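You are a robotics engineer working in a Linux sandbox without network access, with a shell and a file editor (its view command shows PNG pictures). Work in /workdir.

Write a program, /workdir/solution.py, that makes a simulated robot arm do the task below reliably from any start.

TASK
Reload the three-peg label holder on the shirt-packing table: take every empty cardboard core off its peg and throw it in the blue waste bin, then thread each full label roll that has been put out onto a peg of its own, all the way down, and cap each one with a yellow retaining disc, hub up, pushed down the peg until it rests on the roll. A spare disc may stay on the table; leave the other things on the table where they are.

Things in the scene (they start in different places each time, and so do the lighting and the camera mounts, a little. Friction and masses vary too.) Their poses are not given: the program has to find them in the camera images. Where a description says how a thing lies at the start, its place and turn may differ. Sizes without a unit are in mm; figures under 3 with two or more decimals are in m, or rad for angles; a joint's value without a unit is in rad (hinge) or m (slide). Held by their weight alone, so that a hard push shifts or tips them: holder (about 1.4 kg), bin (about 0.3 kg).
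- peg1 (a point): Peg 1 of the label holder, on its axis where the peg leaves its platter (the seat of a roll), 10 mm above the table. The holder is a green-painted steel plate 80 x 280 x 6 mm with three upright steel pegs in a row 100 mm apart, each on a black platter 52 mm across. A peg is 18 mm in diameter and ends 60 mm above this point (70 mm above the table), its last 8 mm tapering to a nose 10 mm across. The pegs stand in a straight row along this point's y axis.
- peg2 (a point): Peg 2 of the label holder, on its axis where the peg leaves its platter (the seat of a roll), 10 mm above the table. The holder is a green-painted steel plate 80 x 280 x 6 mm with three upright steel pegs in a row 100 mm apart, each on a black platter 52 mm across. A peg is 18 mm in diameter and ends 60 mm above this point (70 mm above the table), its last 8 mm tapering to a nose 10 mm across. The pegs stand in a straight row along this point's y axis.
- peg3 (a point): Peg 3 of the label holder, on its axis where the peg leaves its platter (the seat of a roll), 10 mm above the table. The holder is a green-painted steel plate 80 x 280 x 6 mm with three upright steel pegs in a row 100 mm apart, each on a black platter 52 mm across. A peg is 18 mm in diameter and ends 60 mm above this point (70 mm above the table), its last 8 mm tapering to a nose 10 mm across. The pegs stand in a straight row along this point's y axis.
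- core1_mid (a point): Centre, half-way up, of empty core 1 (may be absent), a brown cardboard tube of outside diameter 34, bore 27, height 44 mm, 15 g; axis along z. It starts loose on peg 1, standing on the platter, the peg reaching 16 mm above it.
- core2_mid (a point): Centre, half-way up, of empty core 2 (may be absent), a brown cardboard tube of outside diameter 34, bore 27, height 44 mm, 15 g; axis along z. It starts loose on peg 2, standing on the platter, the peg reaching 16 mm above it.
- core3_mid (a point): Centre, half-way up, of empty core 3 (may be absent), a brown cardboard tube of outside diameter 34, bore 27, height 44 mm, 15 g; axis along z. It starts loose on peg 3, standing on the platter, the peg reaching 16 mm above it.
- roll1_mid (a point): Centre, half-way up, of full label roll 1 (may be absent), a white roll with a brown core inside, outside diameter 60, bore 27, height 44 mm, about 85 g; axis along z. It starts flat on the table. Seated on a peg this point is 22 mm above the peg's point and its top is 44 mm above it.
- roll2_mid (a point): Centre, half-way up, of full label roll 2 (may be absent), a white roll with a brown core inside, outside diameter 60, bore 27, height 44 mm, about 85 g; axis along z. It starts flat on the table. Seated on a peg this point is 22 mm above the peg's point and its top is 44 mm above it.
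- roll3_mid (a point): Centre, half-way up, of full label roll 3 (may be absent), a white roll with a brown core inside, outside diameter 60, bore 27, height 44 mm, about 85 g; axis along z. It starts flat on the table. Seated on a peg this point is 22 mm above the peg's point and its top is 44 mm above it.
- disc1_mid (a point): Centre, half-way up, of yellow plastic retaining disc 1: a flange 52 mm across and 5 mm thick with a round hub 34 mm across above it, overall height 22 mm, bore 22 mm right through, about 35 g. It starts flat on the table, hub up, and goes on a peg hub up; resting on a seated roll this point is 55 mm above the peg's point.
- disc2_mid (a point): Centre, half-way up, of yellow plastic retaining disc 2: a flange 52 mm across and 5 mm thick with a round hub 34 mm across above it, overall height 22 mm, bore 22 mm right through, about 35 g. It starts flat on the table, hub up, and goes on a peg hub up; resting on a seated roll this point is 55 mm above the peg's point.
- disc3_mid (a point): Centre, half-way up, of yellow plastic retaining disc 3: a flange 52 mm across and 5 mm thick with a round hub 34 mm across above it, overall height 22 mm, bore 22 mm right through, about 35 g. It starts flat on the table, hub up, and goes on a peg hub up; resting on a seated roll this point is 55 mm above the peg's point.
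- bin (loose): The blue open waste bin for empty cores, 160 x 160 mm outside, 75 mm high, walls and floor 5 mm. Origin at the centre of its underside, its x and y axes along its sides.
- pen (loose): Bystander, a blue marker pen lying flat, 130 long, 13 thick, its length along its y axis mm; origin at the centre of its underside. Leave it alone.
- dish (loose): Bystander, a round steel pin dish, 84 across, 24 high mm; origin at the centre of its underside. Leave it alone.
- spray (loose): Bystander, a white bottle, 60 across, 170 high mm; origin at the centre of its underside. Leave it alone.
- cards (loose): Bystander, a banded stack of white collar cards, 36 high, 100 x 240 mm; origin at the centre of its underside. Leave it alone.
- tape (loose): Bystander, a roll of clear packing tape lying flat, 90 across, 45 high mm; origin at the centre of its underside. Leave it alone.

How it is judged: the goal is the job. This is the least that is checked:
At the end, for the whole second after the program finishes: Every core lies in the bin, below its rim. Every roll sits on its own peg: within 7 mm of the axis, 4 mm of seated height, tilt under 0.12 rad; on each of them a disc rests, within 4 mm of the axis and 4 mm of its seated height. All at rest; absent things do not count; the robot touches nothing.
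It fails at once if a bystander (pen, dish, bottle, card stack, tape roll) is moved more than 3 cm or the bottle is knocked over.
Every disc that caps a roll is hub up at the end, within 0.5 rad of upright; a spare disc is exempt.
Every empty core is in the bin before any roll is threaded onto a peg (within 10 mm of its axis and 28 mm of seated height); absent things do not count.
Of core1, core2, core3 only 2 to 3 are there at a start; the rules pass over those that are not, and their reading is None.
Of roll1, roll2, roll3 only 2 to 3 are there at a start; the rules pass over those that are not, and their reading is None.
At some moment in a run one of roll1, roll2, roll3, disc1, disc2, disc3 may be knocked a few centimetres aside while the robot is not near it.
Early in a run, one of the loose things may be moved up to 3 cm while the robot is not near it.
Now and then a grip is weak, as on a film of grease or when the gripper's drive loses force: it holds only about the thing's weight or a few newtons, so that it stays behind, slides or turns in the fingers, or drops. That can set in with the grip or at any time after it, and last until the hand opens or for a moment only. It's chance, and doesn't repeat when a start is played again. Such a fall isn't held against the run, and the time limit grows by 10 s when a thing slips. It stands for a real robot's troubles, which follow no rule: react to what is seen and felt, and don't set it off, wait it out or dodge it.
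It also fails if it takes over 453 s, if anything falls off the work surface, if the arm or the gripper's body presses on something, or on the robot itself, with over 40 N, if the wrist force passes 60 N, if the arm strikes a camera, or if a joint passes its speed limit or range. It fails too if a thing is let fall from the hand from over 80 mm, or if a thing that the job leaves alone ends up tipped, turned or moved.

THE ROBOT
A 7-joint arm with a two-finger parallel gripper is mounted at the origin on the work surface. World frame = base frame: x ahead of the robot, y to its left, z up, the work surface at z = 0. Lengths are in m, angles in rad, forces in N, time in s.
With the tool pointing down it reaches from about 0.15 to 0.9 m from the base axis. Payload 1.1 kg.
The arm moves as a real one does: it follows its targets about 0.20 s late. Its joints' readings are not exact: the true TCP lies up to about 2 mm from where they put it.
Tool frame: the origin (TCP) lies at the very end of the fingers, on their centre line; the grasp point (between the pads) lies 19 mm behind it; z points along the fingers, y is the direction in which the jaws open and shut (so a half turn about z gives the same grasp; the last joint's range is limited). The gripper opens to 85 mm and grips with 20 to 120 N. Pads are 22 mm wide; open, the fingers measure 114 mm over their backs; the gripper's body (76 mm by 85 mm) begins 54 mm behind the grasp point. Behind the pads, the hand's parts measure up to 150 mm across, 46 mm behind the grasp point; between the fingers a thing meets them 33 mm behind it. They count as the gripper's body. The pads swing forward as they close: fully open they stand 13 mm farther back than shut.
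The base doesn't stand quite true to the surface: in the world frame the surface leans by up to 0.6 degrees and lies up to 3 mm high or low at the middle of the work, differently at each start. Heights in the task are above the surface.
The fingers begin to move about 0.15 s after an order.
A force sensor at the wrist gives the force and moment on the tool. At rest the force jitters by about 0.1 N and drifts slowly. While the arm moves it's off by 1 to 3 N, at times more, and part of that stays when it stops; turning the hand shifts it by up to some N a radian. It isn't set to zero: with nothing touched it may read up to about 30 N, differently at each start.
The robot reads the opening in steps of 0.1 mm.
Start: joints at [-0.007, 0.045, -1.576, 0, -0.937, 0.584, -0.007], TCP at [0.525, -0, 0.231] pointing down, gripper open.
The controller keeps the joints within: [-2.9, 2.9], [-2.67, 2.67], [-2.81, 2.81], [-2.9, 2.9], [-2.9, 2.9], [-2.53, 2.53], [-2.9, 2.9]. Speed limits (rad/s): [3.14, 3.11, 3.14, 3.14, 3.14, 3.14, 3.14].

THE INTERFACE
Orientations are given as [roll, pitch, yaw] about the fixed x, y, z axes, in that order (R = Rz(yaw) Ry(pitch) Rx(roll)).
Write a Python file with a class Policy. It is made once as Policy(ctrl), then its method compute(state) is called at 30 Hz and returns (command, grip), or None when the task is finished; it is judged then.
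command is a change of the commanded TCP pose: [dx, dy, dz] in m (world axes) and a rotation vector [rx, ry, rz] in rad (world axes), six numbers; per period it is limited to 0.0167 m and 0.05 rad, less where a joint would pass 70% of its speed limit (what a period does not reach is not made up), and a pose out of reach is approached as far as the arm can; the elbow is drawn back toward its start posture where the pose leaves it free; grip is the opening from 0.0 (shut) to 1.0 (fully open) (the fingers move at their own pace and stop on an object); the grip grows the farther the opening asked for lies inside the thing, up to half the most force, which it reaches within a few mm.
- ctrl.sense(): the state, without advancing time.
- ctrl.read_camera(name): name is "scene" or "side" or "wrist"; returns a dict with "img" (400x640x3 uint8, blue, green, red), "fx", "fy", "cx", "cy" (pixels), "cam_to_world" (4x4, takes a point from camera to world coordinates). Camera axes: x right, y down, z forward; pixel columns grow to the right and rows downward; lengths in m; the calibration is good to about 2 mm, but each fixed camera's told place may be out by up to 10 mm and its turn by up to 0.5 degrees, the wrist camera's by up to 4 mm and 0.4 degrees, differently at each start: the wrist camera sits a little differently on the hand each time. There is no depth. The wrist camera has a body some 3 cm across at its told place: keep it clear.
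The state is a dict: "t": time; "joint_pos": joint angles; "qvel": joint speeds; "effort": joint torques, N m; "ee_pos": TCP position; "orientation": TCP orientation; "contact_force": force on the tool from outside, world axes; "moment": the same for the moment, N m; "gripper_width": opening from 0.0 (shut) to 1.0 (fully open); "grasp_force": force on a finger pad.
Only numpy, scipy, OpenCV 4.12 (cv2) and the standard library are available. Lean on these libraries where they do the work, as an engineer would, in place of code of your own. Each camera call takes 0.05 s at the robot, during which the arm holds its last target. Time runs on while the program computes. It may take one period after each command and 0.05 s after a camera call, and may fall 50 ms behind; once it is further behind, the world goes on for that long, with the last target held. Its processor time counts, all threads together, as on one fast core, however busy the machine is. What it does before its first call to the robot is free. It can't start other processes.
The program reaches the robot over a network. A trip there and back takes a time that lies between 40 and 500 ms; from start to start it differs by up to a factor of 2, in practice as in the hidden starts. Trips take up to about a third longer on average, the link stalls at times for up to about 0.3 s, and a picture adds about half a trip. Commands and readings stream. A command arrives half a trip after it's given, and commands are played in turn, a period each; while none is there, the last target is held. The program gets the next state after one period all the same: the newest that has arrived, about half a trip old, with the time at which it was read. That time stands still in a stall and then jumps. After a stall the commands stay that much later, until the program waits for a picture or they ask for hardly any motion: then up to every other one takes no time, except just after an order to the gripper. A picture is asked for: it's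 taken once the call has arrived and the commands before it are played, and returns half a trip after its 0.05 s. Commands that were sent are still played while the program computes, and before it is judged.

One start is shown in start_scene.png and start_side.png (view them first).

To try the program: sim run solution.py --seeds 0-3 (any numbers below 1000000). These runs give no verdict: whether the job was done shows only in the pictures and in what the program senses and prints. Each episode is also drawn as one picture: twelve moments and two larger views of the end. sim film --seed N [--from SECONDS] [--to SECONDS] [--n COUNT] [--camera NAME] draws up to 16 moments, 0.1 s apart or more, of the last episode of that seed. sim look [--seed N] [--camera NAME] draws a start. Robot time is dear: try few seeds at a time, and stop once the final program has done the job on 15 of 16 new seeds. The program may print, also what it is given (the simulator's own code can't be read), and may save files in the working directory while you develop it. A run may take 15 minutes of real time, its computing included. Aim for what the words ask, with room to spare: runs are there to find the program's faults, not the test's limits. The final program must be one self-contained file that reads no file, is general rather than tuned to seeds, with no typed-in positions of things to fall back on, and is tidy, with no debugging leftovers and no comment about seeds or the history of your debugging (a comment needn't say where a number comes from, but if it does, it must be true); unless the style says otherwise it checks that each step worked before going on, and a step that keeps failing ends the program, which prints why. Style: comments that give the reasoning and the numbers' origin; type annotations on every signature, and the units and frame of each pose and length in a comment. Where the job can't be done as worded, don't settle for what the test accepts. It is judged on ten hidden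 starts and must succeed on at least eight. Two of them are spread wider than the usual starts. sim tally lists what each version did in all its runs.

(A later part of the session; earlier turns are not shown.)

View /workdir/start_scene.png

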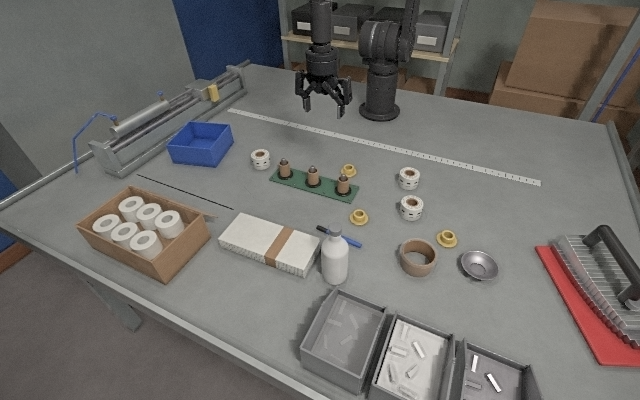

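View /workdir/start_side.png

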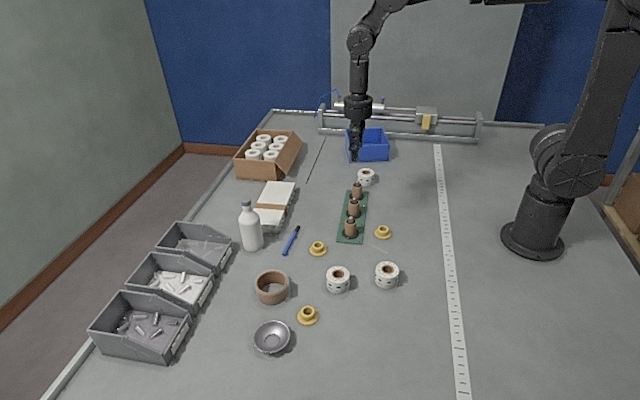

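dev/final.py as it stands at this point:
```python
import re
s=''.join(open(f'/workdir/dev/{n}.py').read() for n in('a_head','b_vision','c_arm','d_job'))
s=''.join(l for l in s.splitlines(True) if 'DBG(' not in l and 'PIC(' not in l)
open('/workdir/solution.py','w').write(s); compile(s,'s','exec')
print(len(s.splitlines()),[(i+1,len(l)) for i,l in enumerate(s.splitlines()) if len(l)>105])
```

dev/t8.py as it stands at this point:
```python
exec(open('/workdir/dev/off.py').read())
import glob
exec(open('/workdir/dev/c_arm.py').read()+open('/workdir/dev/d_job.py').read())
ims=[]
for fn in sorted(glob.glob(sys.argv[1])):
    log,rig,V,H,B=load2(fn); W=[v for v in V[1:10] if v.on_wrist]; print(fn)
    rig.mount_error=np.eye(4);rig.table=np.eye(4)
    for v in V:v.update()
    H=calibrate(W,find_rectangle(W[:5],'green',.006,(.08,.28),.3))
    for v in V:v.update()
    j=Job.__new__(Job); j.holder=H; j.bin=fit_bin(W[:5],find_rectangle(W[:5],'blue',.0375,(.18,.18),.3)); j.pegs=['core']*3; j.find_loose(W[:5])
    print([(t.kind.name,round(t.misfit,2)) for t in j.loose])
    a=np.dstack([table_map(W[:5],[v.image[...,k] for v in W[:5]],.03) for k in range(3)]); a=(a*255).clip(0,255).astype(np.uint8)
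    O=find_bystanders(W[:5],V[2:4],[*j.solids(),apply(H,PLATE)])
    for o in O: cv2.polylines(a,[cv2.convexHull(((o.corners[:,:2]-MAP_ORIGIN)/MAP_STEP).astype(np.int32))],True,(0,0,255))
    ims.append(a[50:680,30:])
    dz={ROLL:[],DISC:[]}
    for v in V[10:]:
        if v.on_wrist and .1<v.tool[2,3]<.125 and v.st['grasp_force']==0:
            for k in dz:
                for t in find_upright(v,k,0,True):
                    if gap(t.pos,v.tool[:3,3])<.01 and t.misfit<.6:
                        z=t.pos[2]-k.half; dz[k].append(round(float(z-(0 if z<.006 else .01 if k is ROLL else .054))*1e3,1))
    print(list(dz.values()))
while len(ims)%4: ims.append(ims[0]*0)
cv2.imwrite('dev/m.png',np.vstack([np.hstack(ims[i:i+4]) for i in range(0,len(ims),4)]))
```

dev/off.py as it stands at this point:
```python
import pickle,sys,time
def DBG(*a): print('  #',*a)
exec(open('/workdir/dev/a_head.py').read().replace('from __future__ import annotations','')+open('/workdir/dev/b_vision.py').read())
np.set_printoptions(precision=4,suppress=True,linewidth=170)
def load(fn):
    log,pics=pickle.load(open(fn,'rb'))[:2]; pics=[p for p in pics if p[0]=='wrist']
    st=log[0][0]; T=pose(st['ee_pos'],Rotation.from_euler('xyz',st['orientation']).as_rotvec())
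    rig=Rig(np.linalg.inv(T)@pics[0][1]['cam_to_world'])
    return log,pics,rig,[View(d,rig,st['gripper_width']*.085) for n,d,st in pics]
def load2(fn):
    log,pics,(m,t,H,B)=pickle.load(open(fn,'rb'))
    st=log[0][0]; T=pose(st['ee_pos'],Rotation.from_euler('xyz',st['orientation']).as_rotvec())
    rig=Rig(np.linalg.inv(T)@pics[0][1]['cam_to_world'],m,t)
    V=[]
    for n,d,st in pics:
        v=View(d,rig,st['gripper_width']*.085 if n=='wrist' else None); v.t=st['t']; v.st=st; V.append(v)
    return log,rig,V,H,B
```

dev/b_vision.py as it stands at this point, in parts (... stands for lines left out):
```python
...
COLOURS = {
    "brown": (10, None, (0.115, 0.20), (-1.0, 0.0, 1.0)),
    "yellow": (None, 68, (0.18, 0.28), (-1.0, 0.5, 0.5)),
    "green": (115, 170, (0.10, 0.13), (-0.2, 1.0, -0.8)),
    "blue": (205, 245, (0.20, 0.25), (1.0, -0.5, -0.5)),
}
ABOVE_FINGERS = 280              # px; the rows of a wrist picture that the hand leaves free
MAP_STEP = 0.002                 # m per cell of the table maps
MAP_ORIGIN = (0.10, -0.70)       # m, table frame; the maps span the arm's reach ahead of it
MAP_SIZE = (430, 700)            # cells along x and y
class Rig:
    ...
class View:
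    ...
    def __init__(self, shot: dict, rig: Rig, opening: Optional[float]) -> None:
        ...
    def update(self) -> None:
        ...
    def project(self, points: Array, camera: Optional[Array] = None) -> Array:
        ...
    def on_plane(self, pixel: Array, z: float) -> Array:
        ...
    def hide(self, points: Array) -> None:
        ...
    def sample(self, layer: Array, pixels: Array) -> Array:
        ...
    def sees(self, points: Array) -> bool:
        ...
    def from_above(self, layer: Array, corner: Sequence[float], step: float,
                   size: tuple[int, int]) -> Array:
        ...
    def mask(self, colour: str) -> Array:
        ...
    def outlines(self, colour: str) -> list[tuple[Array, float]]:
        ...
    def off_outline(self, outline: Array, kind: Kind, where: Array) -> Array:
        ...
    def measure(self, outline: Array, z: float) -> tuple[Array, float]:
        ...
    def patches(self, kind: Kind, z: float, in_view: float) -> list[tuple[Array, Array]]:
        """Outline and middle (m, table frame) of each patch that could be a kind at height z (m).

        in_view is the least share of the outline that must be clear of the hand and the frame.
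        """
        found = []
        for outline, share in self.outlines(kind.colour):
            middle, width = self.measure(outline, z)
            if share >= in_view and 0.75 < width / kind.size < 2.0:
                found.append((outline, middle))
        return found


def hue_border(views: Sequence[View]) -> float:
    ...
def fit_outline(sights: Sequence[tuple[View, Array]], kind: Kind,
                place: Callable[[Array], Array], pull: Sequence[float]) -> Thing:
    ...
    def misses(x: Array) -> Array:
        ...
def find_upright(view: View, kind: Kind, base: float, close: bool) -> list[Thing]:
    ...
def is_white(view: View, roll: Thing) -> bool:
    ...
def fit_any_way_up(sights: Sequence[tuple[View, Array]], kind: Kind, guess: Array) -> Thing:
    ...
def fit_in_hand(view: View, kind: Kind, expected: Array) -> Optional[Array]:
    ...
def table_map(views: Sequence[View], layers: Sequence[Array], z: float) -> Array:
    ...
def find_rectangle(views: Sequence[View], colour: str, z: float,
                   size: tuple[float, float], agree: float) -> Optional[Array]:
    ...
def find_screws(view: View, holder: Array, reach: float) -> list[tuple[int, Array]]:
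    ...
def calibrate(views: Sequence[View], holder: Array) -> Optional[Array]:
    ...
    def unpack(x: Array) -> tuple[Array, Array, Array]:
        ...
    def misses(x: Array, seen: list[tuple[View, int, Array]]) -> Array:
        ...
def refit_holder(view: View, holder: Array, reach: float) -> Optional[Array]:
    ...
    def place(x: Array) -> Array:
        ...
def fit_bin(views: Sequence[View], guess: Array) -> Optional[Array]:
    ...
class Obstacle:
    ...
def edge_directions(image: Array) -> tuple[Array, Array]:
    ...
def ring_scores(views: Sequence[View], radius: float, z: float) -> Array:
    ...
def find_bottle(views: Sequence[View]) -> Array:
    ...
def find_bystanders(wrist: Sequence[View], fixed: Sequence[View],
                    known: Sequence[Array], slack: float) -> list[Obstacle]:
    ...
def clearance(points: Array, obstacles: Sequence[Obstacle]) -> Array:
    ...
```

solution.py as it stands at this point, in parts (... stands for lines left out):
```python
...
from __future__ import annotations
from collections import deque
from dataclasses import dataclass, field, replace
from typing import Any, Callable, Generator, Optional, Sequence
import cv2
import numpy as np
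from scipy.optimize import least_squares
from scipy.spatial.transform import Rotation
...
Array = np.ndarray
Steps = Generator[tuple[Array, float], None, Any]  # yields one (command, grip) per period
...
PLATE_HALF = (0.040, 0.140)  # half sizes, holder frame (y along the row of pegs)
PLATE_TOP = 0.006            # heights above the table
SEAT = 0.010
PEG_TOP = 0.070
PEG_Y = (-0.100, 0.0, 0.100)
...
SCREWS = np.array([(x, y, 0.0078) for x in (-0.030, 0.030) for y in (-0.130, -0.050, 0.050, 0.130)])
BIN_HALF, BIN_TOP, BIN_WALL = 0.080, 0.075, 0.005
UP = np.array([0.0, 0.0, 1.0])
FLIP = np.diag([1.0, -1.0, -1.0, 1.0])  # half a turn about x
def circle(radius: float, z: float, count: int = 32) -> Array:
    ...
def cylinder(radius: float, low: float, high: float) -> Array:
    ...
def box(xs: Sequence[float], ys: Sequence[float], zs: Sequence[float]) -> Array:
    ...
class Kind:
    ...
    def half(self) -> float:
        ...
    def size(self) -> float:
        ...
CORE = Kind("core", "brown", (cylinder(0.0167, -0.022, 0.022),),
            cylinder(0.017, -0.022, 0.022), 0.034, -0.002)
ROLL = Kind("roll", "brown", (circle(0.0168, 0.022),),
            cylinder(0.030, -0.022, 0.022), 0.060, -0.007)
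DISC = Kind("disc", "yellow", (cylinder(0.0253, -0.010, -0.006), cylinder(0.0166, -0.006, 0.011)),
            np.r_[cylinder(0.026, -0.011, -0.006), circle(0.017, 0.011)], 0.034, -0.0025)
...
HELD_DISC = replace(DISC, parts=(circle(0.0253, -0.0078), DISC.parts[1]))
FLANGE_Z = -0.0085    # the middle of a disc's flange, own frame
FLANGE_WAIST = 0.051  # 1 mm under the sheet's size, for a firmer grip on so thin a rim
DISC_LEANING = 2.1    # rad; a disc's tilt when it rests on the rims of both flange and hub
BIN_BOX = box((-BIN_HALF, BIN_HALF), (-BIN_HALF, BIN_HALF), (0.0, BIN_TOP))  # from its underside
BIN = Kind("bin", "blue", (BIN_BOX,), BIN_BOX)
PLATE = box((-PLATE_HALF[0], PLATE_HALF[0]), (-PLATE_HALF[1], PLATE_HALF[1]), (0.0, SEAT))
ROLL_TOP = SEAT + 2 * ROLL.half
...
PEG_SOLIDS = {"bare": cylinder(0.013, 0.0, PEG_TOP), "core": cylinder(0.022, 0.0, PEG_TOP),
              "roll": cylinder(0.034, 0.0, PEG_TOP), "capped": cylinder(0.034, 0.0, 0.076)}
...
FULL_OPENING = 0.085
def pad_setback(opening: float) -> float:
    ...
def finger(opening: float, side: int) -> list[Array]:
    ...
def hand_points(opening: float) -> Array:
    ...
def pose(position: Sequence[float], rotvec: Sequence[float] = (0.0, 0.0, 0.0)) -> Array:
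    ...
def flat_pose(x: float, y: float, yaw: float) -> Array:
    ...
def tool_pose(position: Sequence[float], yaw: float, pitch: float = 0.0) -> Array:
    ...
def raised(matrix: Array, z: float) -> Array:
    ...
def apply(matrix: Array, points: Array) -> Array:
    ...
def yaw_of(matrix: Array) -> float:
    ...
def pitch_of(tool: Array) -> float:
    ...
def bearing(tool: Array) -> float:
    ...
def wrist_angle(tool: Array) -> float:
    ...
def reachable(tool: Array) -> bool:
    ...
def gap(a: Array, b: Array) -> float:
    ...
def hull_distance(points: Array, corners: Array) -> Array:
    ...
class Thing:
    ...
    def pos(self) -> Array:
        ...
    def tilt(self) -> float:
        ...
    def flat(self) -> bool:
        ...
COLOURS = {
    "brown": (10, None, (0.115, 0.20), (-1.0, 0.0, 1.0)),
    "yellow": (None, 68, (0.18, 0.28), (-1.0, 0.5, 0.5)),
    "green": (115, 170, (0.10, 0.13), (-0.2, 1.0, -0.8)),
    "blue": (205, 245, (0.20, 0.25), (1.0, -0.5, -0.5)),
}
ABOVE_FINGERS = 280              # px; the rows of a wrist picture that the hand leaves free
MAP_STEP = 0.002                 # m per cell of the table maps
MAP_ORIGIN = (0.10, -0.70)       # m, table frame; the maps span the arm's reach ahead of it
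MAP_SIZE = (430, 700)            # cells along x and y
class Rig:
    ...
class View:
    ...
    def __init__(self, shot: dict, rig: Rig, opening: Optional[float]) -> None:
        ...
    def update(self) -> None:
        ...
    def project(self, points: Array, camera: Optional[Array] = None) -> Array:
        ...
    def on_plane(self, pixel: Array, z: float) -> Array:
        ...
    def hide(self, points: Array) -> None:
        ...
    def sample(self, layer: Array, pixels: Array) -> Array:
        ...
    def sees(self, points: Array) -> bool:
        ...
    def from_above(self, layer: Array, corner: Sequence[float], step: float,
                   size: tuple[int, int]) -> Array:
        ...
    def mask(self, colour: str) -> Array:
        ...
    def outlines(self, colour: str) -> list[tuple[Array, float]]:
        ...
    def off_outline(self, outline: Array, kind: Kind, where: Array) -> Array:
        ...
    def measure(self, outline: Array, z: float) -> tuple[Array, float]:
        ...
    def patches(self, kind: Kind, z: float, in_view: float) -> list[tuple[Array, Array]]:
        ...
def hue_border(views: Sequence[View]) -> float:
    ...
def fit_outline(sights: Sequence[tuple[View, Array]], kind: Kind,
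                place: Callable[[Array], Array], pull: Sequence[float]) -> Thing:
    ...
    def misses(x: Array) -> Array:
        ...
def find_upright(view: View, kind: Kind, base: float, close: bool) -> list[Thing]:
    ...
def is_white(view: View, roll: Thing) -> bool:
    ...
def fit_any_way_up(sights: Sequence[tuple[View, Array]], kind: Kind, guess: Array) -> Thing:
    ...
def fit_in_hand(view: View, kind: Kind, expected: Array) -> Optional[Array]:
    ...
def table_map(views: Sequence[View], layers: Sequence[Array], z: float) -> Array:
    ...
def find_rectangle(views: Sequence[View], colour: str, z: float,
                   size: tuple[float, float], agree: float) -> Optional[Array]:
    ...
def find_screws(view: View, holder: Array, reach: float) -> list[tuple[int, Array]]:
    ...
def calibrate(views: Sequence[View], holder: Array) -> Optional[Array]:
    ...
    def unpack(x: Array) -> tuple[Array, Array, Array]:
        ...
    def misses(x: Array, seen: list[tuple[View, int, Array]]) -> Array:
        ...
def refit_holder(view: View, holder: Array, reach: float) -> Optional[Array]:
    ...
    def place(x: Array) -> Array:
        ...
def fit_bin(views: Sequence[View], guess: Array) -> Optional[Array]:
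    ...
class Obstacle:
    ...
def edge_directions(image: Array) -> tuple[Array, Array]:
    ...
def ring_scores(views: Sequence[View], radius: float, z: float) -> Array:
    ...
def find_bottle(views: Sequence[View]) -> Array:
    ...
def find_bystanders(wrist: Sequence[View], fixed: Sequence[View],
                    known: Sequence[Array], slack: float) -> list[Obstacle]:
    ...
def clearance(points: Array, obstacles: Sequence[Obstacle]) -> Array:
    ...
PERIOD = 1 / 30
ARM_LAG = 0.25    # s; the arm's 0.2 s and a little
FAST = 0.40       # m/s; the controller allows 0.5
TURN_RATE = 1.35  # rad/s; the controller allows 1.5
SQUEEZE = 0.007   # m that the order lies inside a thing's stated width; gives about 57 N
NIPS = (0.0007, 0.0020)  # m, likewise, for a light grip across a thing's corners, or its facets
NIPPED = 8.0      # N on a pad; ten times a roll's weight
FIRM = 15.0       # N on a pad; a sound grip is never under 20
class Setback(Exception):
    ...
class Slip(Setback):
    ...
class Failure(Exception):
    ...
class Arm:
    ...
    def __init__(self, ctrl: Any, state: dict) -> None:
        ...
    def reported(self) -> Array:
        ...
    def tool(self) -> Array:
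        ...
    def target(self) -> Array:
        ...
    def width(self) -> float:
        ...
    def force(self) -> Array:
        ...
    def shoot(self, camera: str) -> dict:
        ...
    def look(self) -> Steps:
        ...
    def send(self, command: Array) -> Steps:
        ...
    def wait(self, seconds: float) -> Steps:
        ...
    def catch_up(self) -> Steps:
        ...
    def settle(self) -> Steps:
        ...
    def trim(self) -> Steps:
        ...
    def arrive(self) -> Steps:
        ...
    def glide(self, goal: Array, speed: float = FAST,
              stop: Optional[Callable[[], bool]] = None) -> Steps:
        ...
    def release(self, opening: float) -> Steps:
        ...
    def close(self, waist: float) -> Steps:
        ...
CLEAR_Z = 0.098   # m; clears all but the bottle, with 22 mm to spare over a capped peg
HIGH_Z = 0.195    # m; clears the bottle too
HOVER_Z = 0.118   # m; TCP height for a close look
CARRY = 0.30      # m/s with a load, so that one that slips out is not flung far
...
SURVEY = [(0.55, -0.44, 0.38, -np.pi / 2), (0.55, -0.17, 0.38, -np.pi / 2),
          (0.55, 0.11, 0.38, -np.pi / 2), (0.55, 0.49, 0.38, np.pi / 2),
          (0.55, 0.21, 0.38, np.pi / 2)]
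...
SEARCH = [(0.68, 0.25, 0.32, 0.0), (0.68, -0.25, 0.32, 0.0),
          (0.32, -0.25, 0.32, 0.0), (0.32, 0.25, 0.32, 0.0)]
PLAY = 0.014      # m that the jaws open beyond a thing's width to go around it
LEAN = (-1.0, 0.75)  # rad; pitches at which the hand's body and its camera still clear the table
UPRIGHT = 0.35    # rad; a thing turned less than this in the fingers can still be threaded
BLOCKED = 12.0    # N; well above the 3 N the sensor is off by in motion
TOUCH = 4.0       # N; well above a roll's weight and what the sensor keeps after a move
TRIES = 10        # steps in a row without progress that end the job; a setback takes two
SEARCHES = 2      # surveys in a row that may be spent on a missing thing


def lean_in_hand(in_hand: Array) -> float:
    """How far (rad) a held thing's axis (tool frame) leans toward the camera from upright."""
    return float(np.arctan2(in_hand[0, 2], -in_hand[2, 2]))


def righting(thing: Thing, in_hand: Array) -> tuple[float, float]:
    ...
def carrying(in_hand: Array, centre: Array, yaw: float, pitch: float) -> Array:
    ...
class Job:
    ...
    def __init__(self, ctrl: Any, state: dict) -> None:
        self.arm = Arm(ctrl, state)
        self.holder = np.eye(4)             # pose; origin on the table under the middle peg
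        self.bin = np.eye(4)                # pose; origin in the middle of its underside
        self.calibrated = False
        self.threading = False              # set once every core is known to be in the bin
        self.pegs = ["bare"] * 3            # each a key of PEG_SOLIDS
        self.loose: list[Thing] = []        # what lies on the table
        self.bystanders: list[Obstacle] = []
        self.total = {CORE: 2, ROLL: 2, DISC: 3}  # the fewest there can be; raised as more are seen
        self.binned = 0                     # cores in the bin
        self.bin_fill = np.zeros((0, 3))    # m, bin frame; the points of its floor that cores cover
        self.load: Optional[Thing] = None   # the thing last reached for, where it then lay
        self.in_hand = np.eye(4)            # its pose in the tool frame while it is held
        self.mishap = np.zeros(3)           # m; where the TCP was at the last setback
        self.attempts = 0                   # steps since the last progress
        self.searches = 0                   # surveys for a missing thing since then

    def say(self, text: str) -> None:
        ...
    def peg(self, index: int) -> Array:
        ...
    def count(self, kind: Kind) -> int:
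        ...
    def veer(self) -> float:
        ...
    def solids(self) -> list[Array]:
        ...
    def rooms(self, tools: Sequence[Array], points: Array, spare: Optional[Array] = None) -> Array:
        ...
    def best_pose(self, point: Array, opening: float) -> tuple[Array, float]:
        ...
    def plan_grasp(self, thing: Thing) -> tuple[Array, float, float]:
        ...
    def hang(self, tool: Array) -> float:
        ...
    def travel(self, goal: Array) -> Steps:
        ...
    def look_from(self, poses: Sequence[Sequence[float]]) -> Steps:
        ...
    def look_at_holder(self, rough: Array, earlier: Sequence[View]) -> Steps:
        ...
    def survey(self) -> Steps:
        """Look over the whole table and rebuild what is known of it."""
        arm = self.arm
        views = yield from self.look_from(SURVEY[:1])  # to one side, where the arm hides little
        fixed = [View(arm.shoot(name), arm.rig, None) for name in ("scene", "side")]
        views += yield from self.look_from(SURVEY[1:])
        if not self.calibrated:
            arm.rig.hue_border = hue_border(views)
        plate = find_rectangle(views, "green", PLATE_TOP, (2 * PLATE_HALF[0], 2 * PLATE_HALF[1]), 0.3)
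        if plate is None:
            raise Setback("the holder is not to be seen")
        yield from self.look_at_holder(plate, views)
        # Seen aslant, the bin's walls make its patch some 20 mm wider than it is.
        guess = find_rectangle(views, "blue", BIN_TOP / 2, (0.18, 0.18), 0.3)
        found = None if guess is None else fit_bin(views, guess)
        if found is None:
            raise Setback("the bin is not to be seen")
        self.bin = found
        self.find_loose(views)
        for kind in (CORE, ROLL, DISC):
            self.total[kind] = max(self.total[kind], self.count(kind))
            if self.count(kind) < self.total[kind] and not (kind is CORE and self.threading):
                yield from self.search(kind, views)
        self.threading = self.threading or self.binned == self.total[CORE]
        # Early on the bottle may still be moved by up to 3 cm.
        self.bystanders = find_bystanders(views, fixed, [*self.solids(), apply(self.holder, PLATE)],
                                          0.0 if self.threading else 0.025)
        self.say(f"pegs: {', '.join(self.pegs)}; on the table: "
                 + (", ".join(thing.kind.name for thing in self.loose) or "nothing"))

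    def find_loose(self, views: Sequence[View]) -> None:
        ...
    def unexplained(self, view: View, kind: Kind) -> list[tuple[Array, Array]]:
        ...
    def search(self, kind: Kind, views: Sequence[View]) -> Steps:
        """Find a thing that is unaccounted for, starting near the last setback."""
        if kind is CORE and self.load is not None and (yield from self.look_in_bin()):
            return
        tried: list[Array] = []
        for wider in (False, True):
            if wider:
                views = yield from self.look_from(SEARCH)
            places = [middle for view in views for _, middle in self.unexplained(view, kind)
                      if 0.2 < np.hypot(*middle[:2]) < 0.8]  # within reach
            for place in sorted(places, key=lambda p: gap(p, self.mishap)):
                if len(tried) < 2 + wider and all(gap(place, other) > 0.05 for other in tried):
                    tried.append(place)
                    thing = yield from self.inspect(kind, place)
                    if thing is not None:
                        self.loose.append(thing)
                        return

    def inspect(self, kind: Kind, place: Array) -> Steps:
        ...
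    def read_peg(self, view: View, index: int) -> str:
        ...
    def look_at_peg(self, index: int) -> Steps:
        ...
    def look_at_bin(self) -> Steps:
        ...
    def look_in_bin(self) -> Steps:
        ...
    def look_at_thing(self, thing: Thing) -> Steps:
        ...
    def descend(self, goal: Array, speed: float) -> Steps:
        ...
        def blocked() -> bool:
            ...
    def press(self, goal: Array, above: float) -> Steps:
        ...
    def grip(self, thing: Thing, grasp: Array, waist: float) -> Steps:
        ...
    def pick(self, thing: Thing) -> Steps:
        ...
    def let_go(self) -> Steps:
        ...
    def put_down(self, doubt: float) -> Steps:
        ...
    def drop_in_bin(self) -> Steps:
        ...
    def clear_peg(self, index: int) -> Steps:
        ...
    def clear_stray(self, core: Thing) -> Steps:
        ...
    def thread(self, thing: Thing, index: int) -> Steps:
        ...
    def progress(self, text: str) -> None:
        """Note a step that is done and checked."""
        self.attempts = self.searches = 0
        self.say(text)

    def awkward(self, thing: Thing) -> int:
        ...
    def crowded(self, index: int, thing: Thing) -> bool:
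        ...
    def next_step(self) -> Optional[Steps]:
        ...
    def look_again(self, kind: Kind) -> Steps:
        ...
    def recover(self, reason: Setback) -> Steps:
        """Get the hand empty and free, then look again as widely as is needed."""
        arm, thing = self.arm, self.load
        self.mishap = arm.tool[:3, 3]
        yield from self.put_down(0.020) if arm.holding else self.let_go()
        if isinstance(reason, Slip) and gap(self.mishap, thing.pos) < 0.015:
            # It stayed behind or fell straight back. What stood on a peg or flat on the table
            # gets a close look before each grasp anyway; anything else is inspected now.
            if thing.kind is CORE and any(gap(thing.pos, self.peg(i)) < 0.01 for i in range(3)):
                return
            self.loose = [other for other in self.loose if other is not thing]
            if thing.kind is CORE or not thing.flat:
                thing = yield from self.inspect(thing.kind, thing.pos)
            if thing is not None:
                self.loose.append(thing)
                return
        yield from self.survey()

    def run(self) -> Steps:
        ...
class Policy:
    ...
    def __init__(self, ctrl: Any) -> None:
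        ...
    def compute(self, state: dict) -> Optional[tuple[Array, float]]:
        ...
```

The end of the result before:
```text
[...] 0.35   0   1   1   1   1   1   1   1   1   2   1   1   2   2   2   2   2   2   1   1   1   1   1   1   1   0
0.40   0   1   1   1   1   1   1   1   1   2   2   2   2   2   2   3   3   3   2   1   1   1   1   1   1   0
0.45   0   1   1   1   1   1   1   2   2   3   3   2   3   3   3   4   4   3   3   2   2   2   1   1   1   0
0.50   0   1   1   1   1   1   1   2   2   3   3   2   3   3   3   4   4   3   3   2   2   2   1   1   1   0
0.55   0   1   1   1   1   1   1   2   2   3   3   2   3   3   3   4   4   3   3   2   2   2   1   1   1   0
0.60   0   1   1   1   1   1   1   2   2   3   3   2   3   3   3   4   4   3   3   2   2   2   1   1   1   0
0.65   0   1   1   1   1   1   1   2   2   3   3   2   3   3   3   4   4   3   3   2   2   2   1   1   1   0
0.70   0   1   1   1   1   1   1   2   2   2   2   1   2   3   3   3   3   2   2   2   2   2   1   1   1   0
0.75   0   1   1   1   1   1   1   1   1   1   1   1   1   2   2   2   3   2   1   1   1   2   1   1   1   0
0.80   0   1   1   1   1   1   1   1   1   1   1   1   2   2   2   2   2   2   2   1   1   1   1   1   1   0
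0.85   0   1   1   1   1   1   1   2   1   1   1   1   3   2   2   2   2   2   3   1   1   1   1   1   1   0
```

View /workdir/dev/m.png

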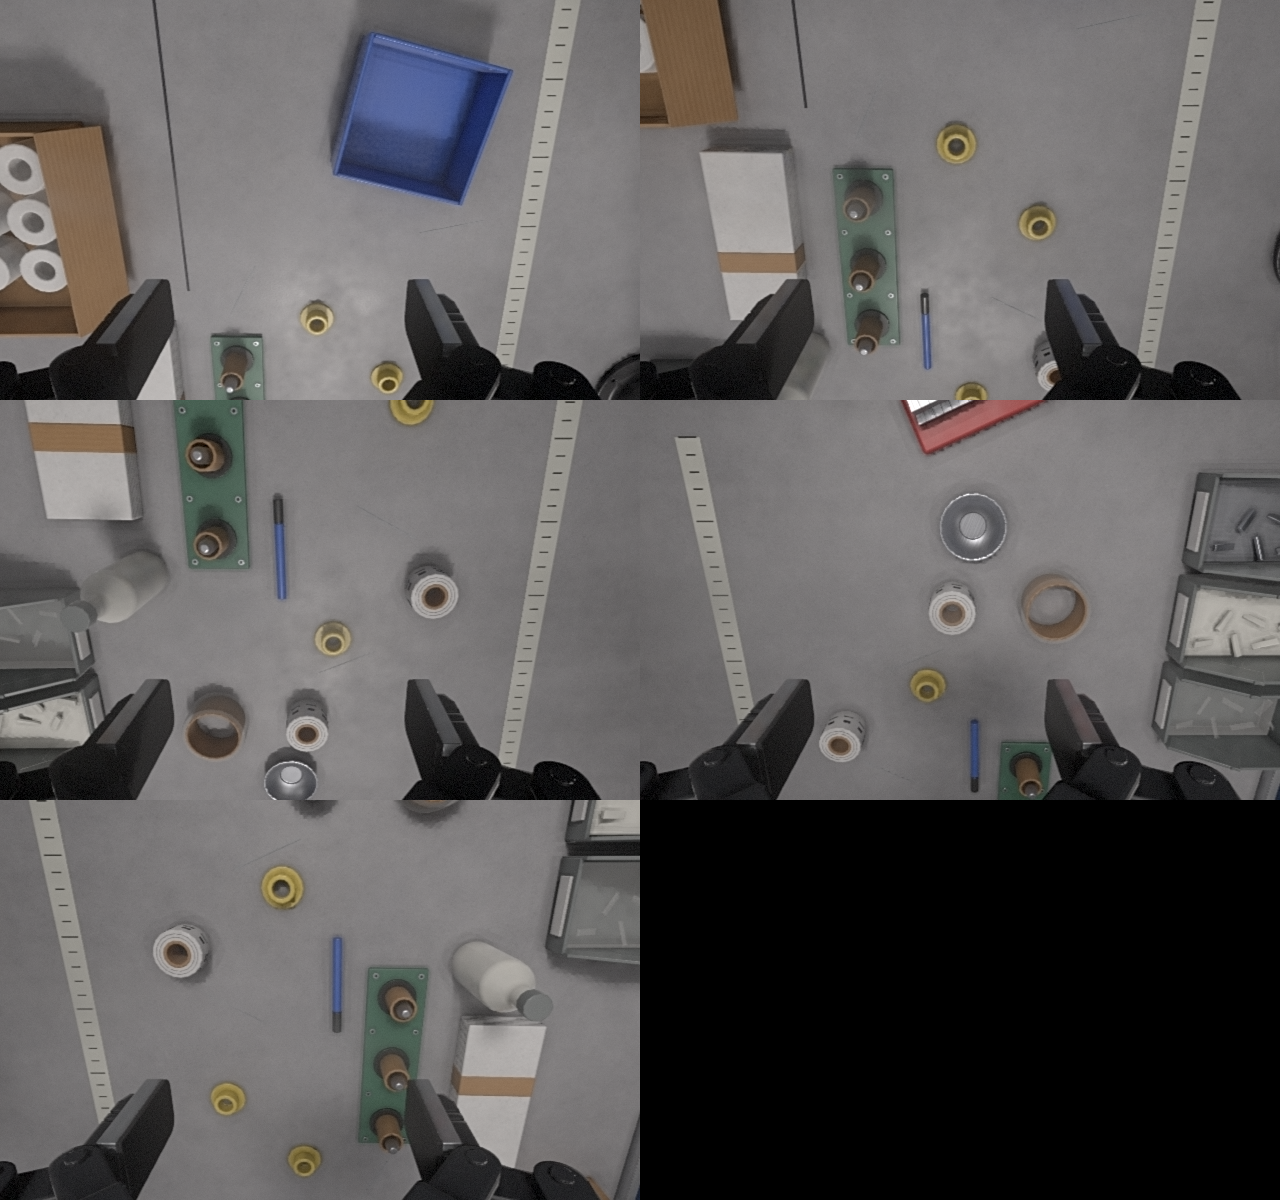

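```bash
cd /workdir && python3 - <<'EOF'
p='dev/d_job.py'; s=open(p).read()
for a,b in [
('''SEARCHES = 2      # surveys in a row that may be spent on a missing thing
''','''SEARCHES = 2      # surveys in a row that may be spent on a missing thing
FEWEST, MOST = {CORE: 2, ROLL: 2, DISC: 3}, 3  # how many of a kind there can be, by the task sheet
'''),
('''        self.total = {CORE: 2, ROLL: 2, DISC: 3}  # the fewest there can be; raised as more are seen
''','''        self.total = dict(FEWEST)           # how many there are; raised as more are seen
        self.fumbled: set[Kind] = set()     # kinds of which one may have been dropped
'''),
("# the thing last reached for, where it then lay","# the thing being handled, where it lay before"),
('''            self.total[kind] = max(self.total[kind], self.count(kind))
            if self.count(kind) < self.total[kind] and not (kind is CORE and self.threading):
                yield from self.search(kind, views)
        self.threading = self.threading or self.binned == self.total[CORE]
''','''            self.total[kind] = min(max(self.total[kind], self.count(kind)), MOST)
            if self.count(kind) < self.total[kind] and not (kind is CORE and self.threading):
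                yield from self.search(kind, views)
                # If none turns up and none was dropped, one was knocked aside in the middle of an
                # earlier survey and so counted twice. Cores, on their pegs, can't be.
                if kind is not CORE and kind not in self.fumbled:
                    self.total[kind] = max(FEWEST[kind], self.count(kind))
        self.threading = self.threading or self.binned >= self.total[CORE]
'''),
("if kind is CORE and self.load is not None and (yield","if kind is CORE and kind in self.fumbled and (yield"),
('''        self.attempts = self.searches = 0
''','''        self.attempts, self.searches, self.load = 0, 0, None
'''),
('''        self.mishap = arm.tool[:3, 3]
''','''        self.mishap = arm.tool[:3, 3]
        if thing is not None:
            self.fumbled.add(thing.kind)
'''),
]:
    assert s.count(a)==1,a; s=s.replace(a,b)
open(p,'w').write(s)
EOF
python3 dev/final.py; grep -n "self.load\|\.load\b" solution.py; md5sum solution.py; sim run solution.py --seeds 114-117; sim tally | tail -1
```

```text
1578 []
998:        self.load: Optional[Thing] = None   # the thing being handled, where it lay before
1083:        return max(float(tool[2, 3] - apply(tool @ self.in_hand, self.load.kind.solid)[:, 2].min()), 0.0)
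1350:        self.load, self.in_hand = thing, np.linalg.inv(grasp) @ thing.pose
1370:        arm, kind = self.arm, self.load.kind
1371:        pitch, _ = righting(self.load, self.in_hand)
1479:        self.attempts, self.searches, self.load = 0, 0, None
1524:        arm, thing = self.arm, self.load
a67e8ebfca300fe0517122d511fb7943  solution.py
seed 114: ran (177.04 s, 3.62 s of it while the program computed)
  peaks (forces smoothed over 0.04 s; joint_speed as a share of its limit): {'wrist_N': 14.02, 'joint_speed': 0.42}
  printed:
      21.9 s  pegs: core, core, core; on the table: roll, disc, roll, disc, roll, disc
      37.4 s  1 of 3 cores in the bin
      51.8 s  2 of 3 cores in the bin
      58.1 s  setback: the grip is weak
      73.0 s  3 of 3 cores in the bin
     105.7 s  pegs: bare, bare, bare; on the table: roll, roll, disc, disc, disc
     123.0 s  roll on peg 3
     139.3 s  roll on peg 2
     156.0 s  disc on peg 3
     173.7 s  disc on peg 2
     175.5 s  done; pegs: bare, capped, capped; 3 cores in the bin
seed 115: ran (157.77 s, 4.23 s of it while the program computed)
  peaks (forces smoothed over 0.04 s; joint_speed as a share of its limit): {'wrist_N': 18.6, 'joint_speed': 0.44}
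  printed:
      22.0 s  pegs: core, core, core; on the table: disc, disc, disc, roll, roll
      36.8 s  1 of 3 cores in the bin
      51.8 s  2 of 3 cores in the bin
      67.5 s  3 of 3 cores in the bin
      88.2 s  pegs: bare, bare, bare; on the table: disc, disc, disc, roll, roll
     106.5 s  roll on peg 3
     123.8 s  roll on peg 2
     139.2 s  disc on peg 3
     154.5 s  disc on peg 2
     156.3 s  done; pegs: bare, capped, capped; 3 cores in the bin
seed 116: ran (242.92 s, 7.17 s of it while the program computed)
  peaks (forces smoothed over 0.04 s; joint_speed as a share of its limit): {'wrist_N': 16.36, 'joint_speed': 0.52}
  printed:
      21.1 s  pegs: bare, core, core; on the table: roll, roll, disc, disc, disc, roll
      37.6 s  1 of 2 cores in the bin
      54.2 s  2 of 2 cores in the bin
      92.0 s  pegs: bare, bare, bare; on the table: roll, roll, roll, disc
     109.7 s  roll on peg 3
     118.0 s  setback: it slipped out of the fingers
     136.5 s  roll on peg 1
     153.9 s  roll on peg 2
     170.8 s  disc on peg 1
     205.6 s  pegs: capped, roll, roll; on the table: nothing
     240.8 s  pegs: capped, roll, roll; on the table: nothing
     240.8 s  giving up: a disc is nowhere to be seen
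seed 117: ran (210.25 s, 4.0 s of it while the program computed)
  peaks (forces smoothed over 0.04 s; joint_speed as a share of its limit): {'wrist_N': 16.59, 'joint_speed': 0.41}
  printed:
      23.4 s  pegs: core, core, core; on the table: roll, roll, disc, disc, disc, roll
      39.4 s  1 of 3 cores in the bin
      55.8 s  2 of 3 cores in the bin
      73.2 s  3 of 3 cores in the bin
      95.5 s  pegs: bare, bare, bare; on the table: disc, roll, roll, roll, disc, disc
     114.5 s  roll on peg 2
     133.2 s  roll on peg 3
     152.5 s  roll on peg 1
     170.3 s  disc on peg 3
     188.0 s  disc on peg 1
     206.7 s  disc on peg 2
     208.6 s  done; pegs: capped, capped, capped; 3 cores in the bin
seed 114 drawn, picture: /workdir/pics/film_39_114.png
seed 115 drawn, picture: /workdir/pics/film_39_115.png
seed 116 drawn, picture: /workdir/pics/film_39_116.png
seed 117 drawn, picture: /workdir/pics/film_39_117.png
4 run
version 16, solution.py as it stands: 4 runs, on seeds 114-117; peak wrist force 19 N, highest fall 18 mm, largest shift of a thing to be left alone 4 mm
```

View /workdir/pics/film_39_116.png

View /workdir/pics/film_39_115.png

View /workdir/pics/film_39_117.png

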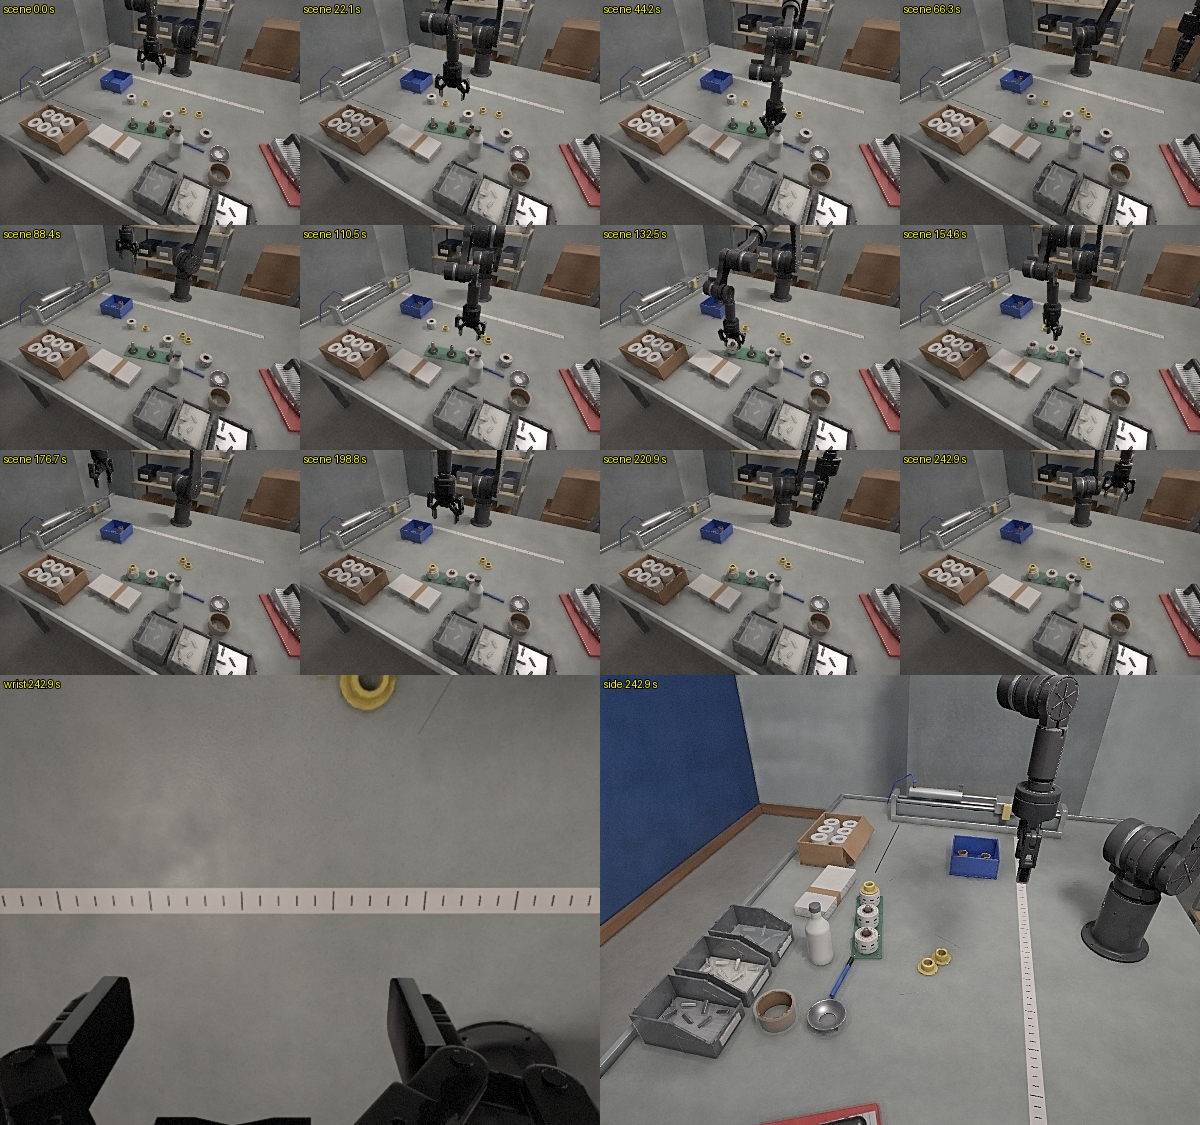

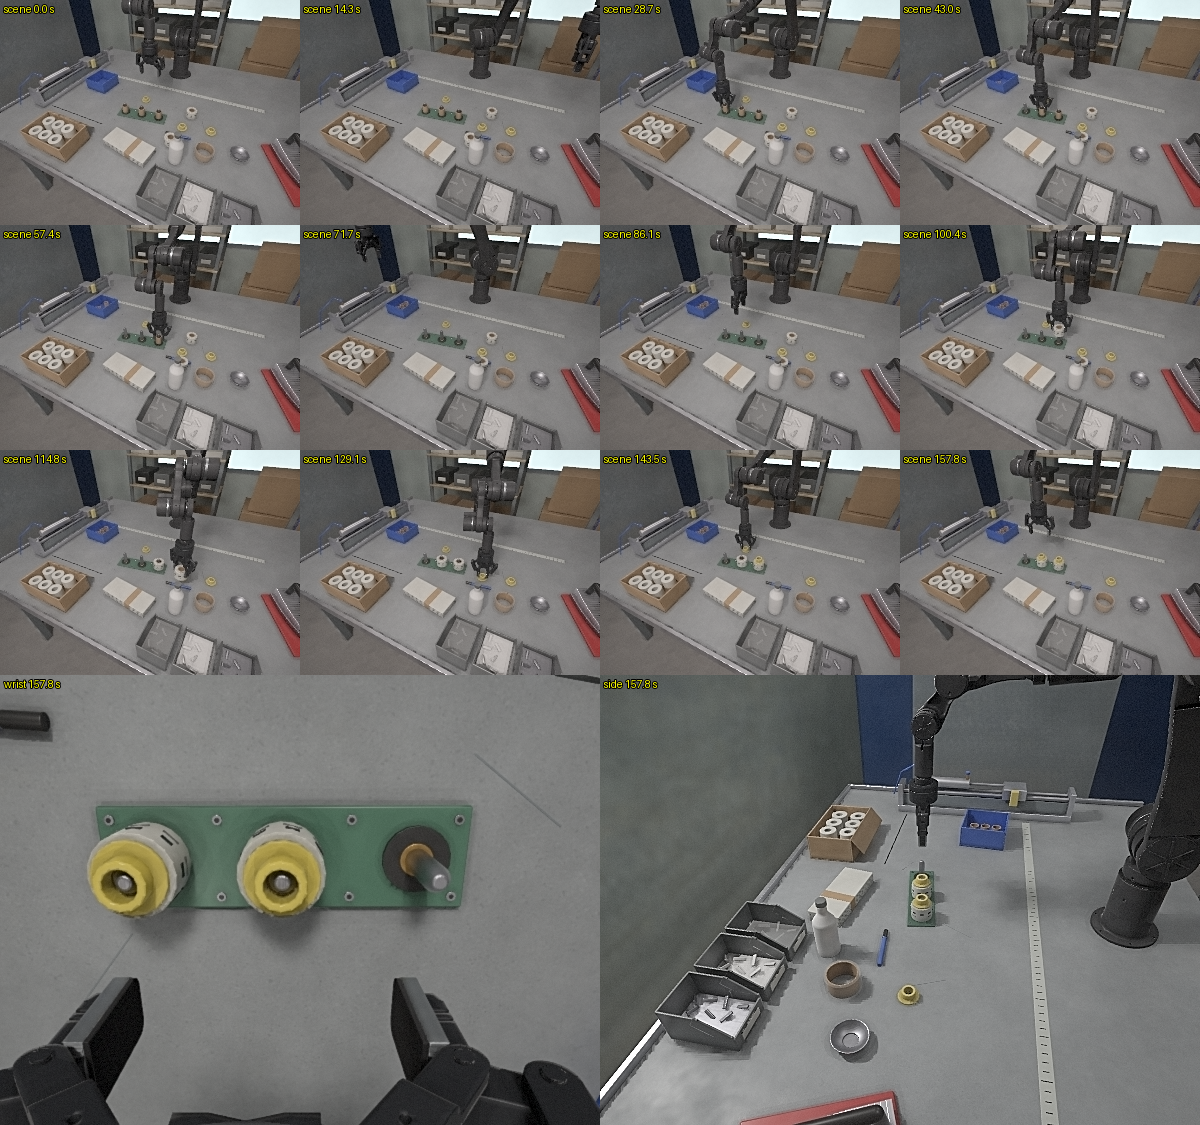

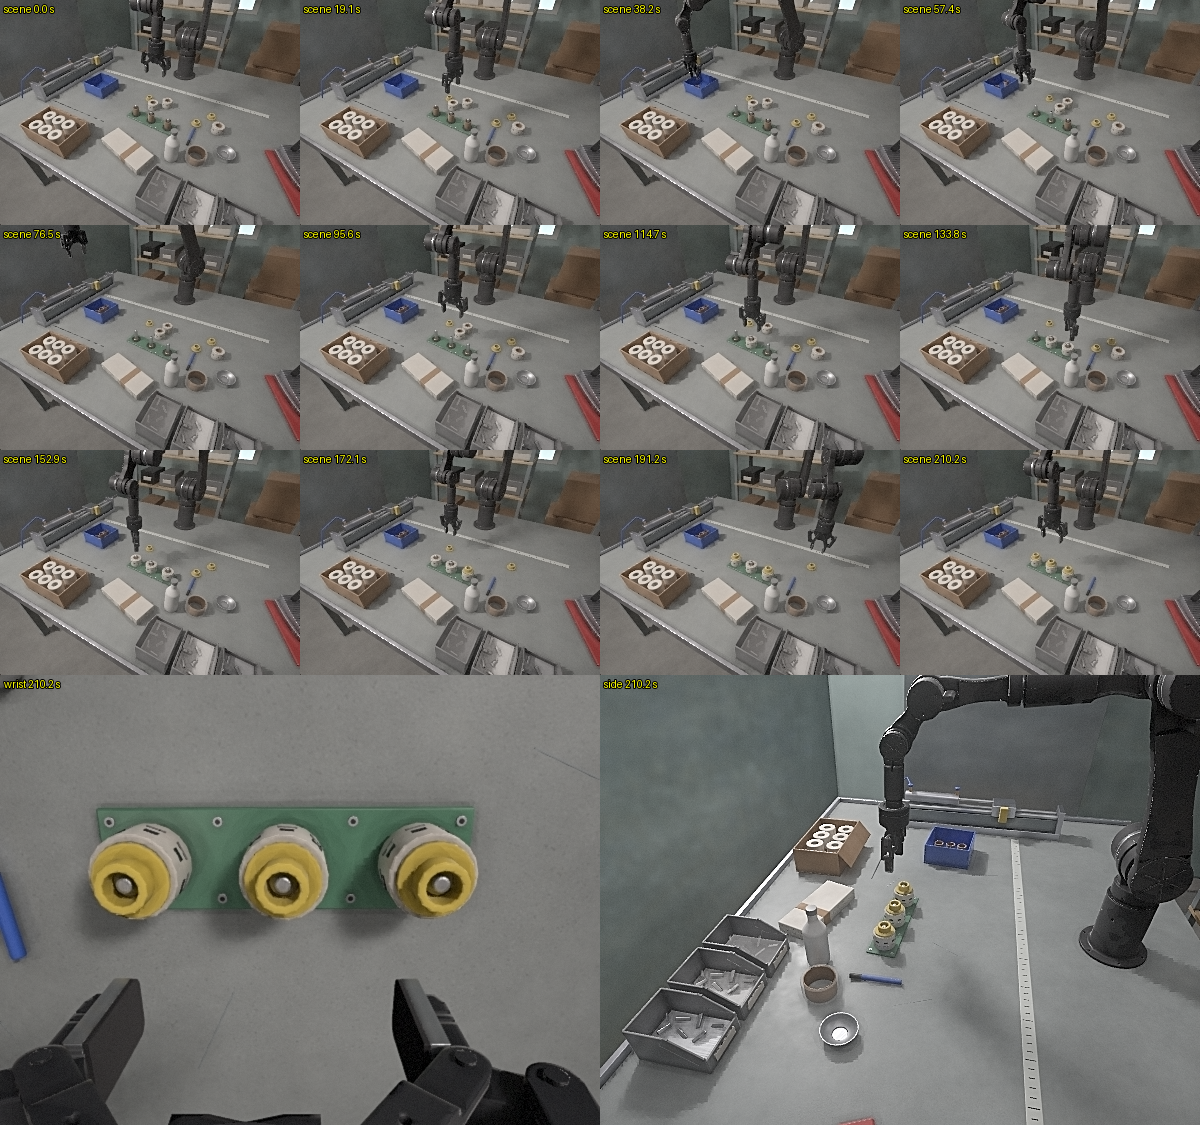

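```bash
cd /workdir && python3 - <<'EOF'
p='dev/b_vision.py'; s=open(p).read()
a='''            middle, width = self.measure(outline, z)
            if share >= in_view and 0.75 < width / kind.size < 2.0:
                found.append((outline, middle))
'''
b='''            pieces = [outline]
            # Discs that touch make one long patch, each end of which is half a disc's outline.
            if kind is DISC and self.measure(outline, z)[1] > 1.5 * kind.size:
                along = cv2.PCAProject(outline, *cv2.PCACompute(outline, None))[:, 0]
                first = along < (along.min() + along.max()) / 2
                pieces = [outline[half] for half in (first, ~first) if half.sum() >= 10]
            for piece in pieces:
                middle, width = self.measure(piece, z)
                if share >= in_view and 0.75 < width / kind.size < 2.0:
                    found.append((piece, middle))
'''
assert s.count(a)==1; open(p,'w').write(s.replace(a,b))
EOF
rm -f pics/part_*; for st in "114 176" "115 157" "116 242" "117 210"; do set -- $st; sim film --seed $1 --from 0 --to 0.05 --n 1 --camera side; sim film --seed $1 --from $2 --to $2.05 --n 1 --camera side; done; python3 -c "
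import cv2,glob,numpy as np
o=[]
for s in (114,115,116,117):
    f=sorted(glob.glob(f'pics/part_*_{s}.png'),key=lambda x:int(x.split('_')[1]))
    a,b=(cv2.imread(x,0) for x in f)
    o.append(cv2.resize(np.dstack([a,b,b])[190:390,130:380],None,fx=2.7,fy=2.7,interpolation=cv2.INTER_CUBIC))
cv2.imwrite('dev/m.png',np.vstack([np.hstack(o[:2]),np.hstack(o[2:])]))"
```

View /workdir/dev/m.png

```text
picture: /workdir/pics/part_0_114.png
picture: /workdir/pics/part_1_114.png
picture: /workdir/pics/part_2_115.png
picture: /workdir/pics/part_3_115.png
picture: /workdir/pics/part_4_116.png
picture: /workdir/pics/part_5_116.png
picture: /workdir/pics/part_6_117.png
picture: /workdir/pics/part_7_117.png
```

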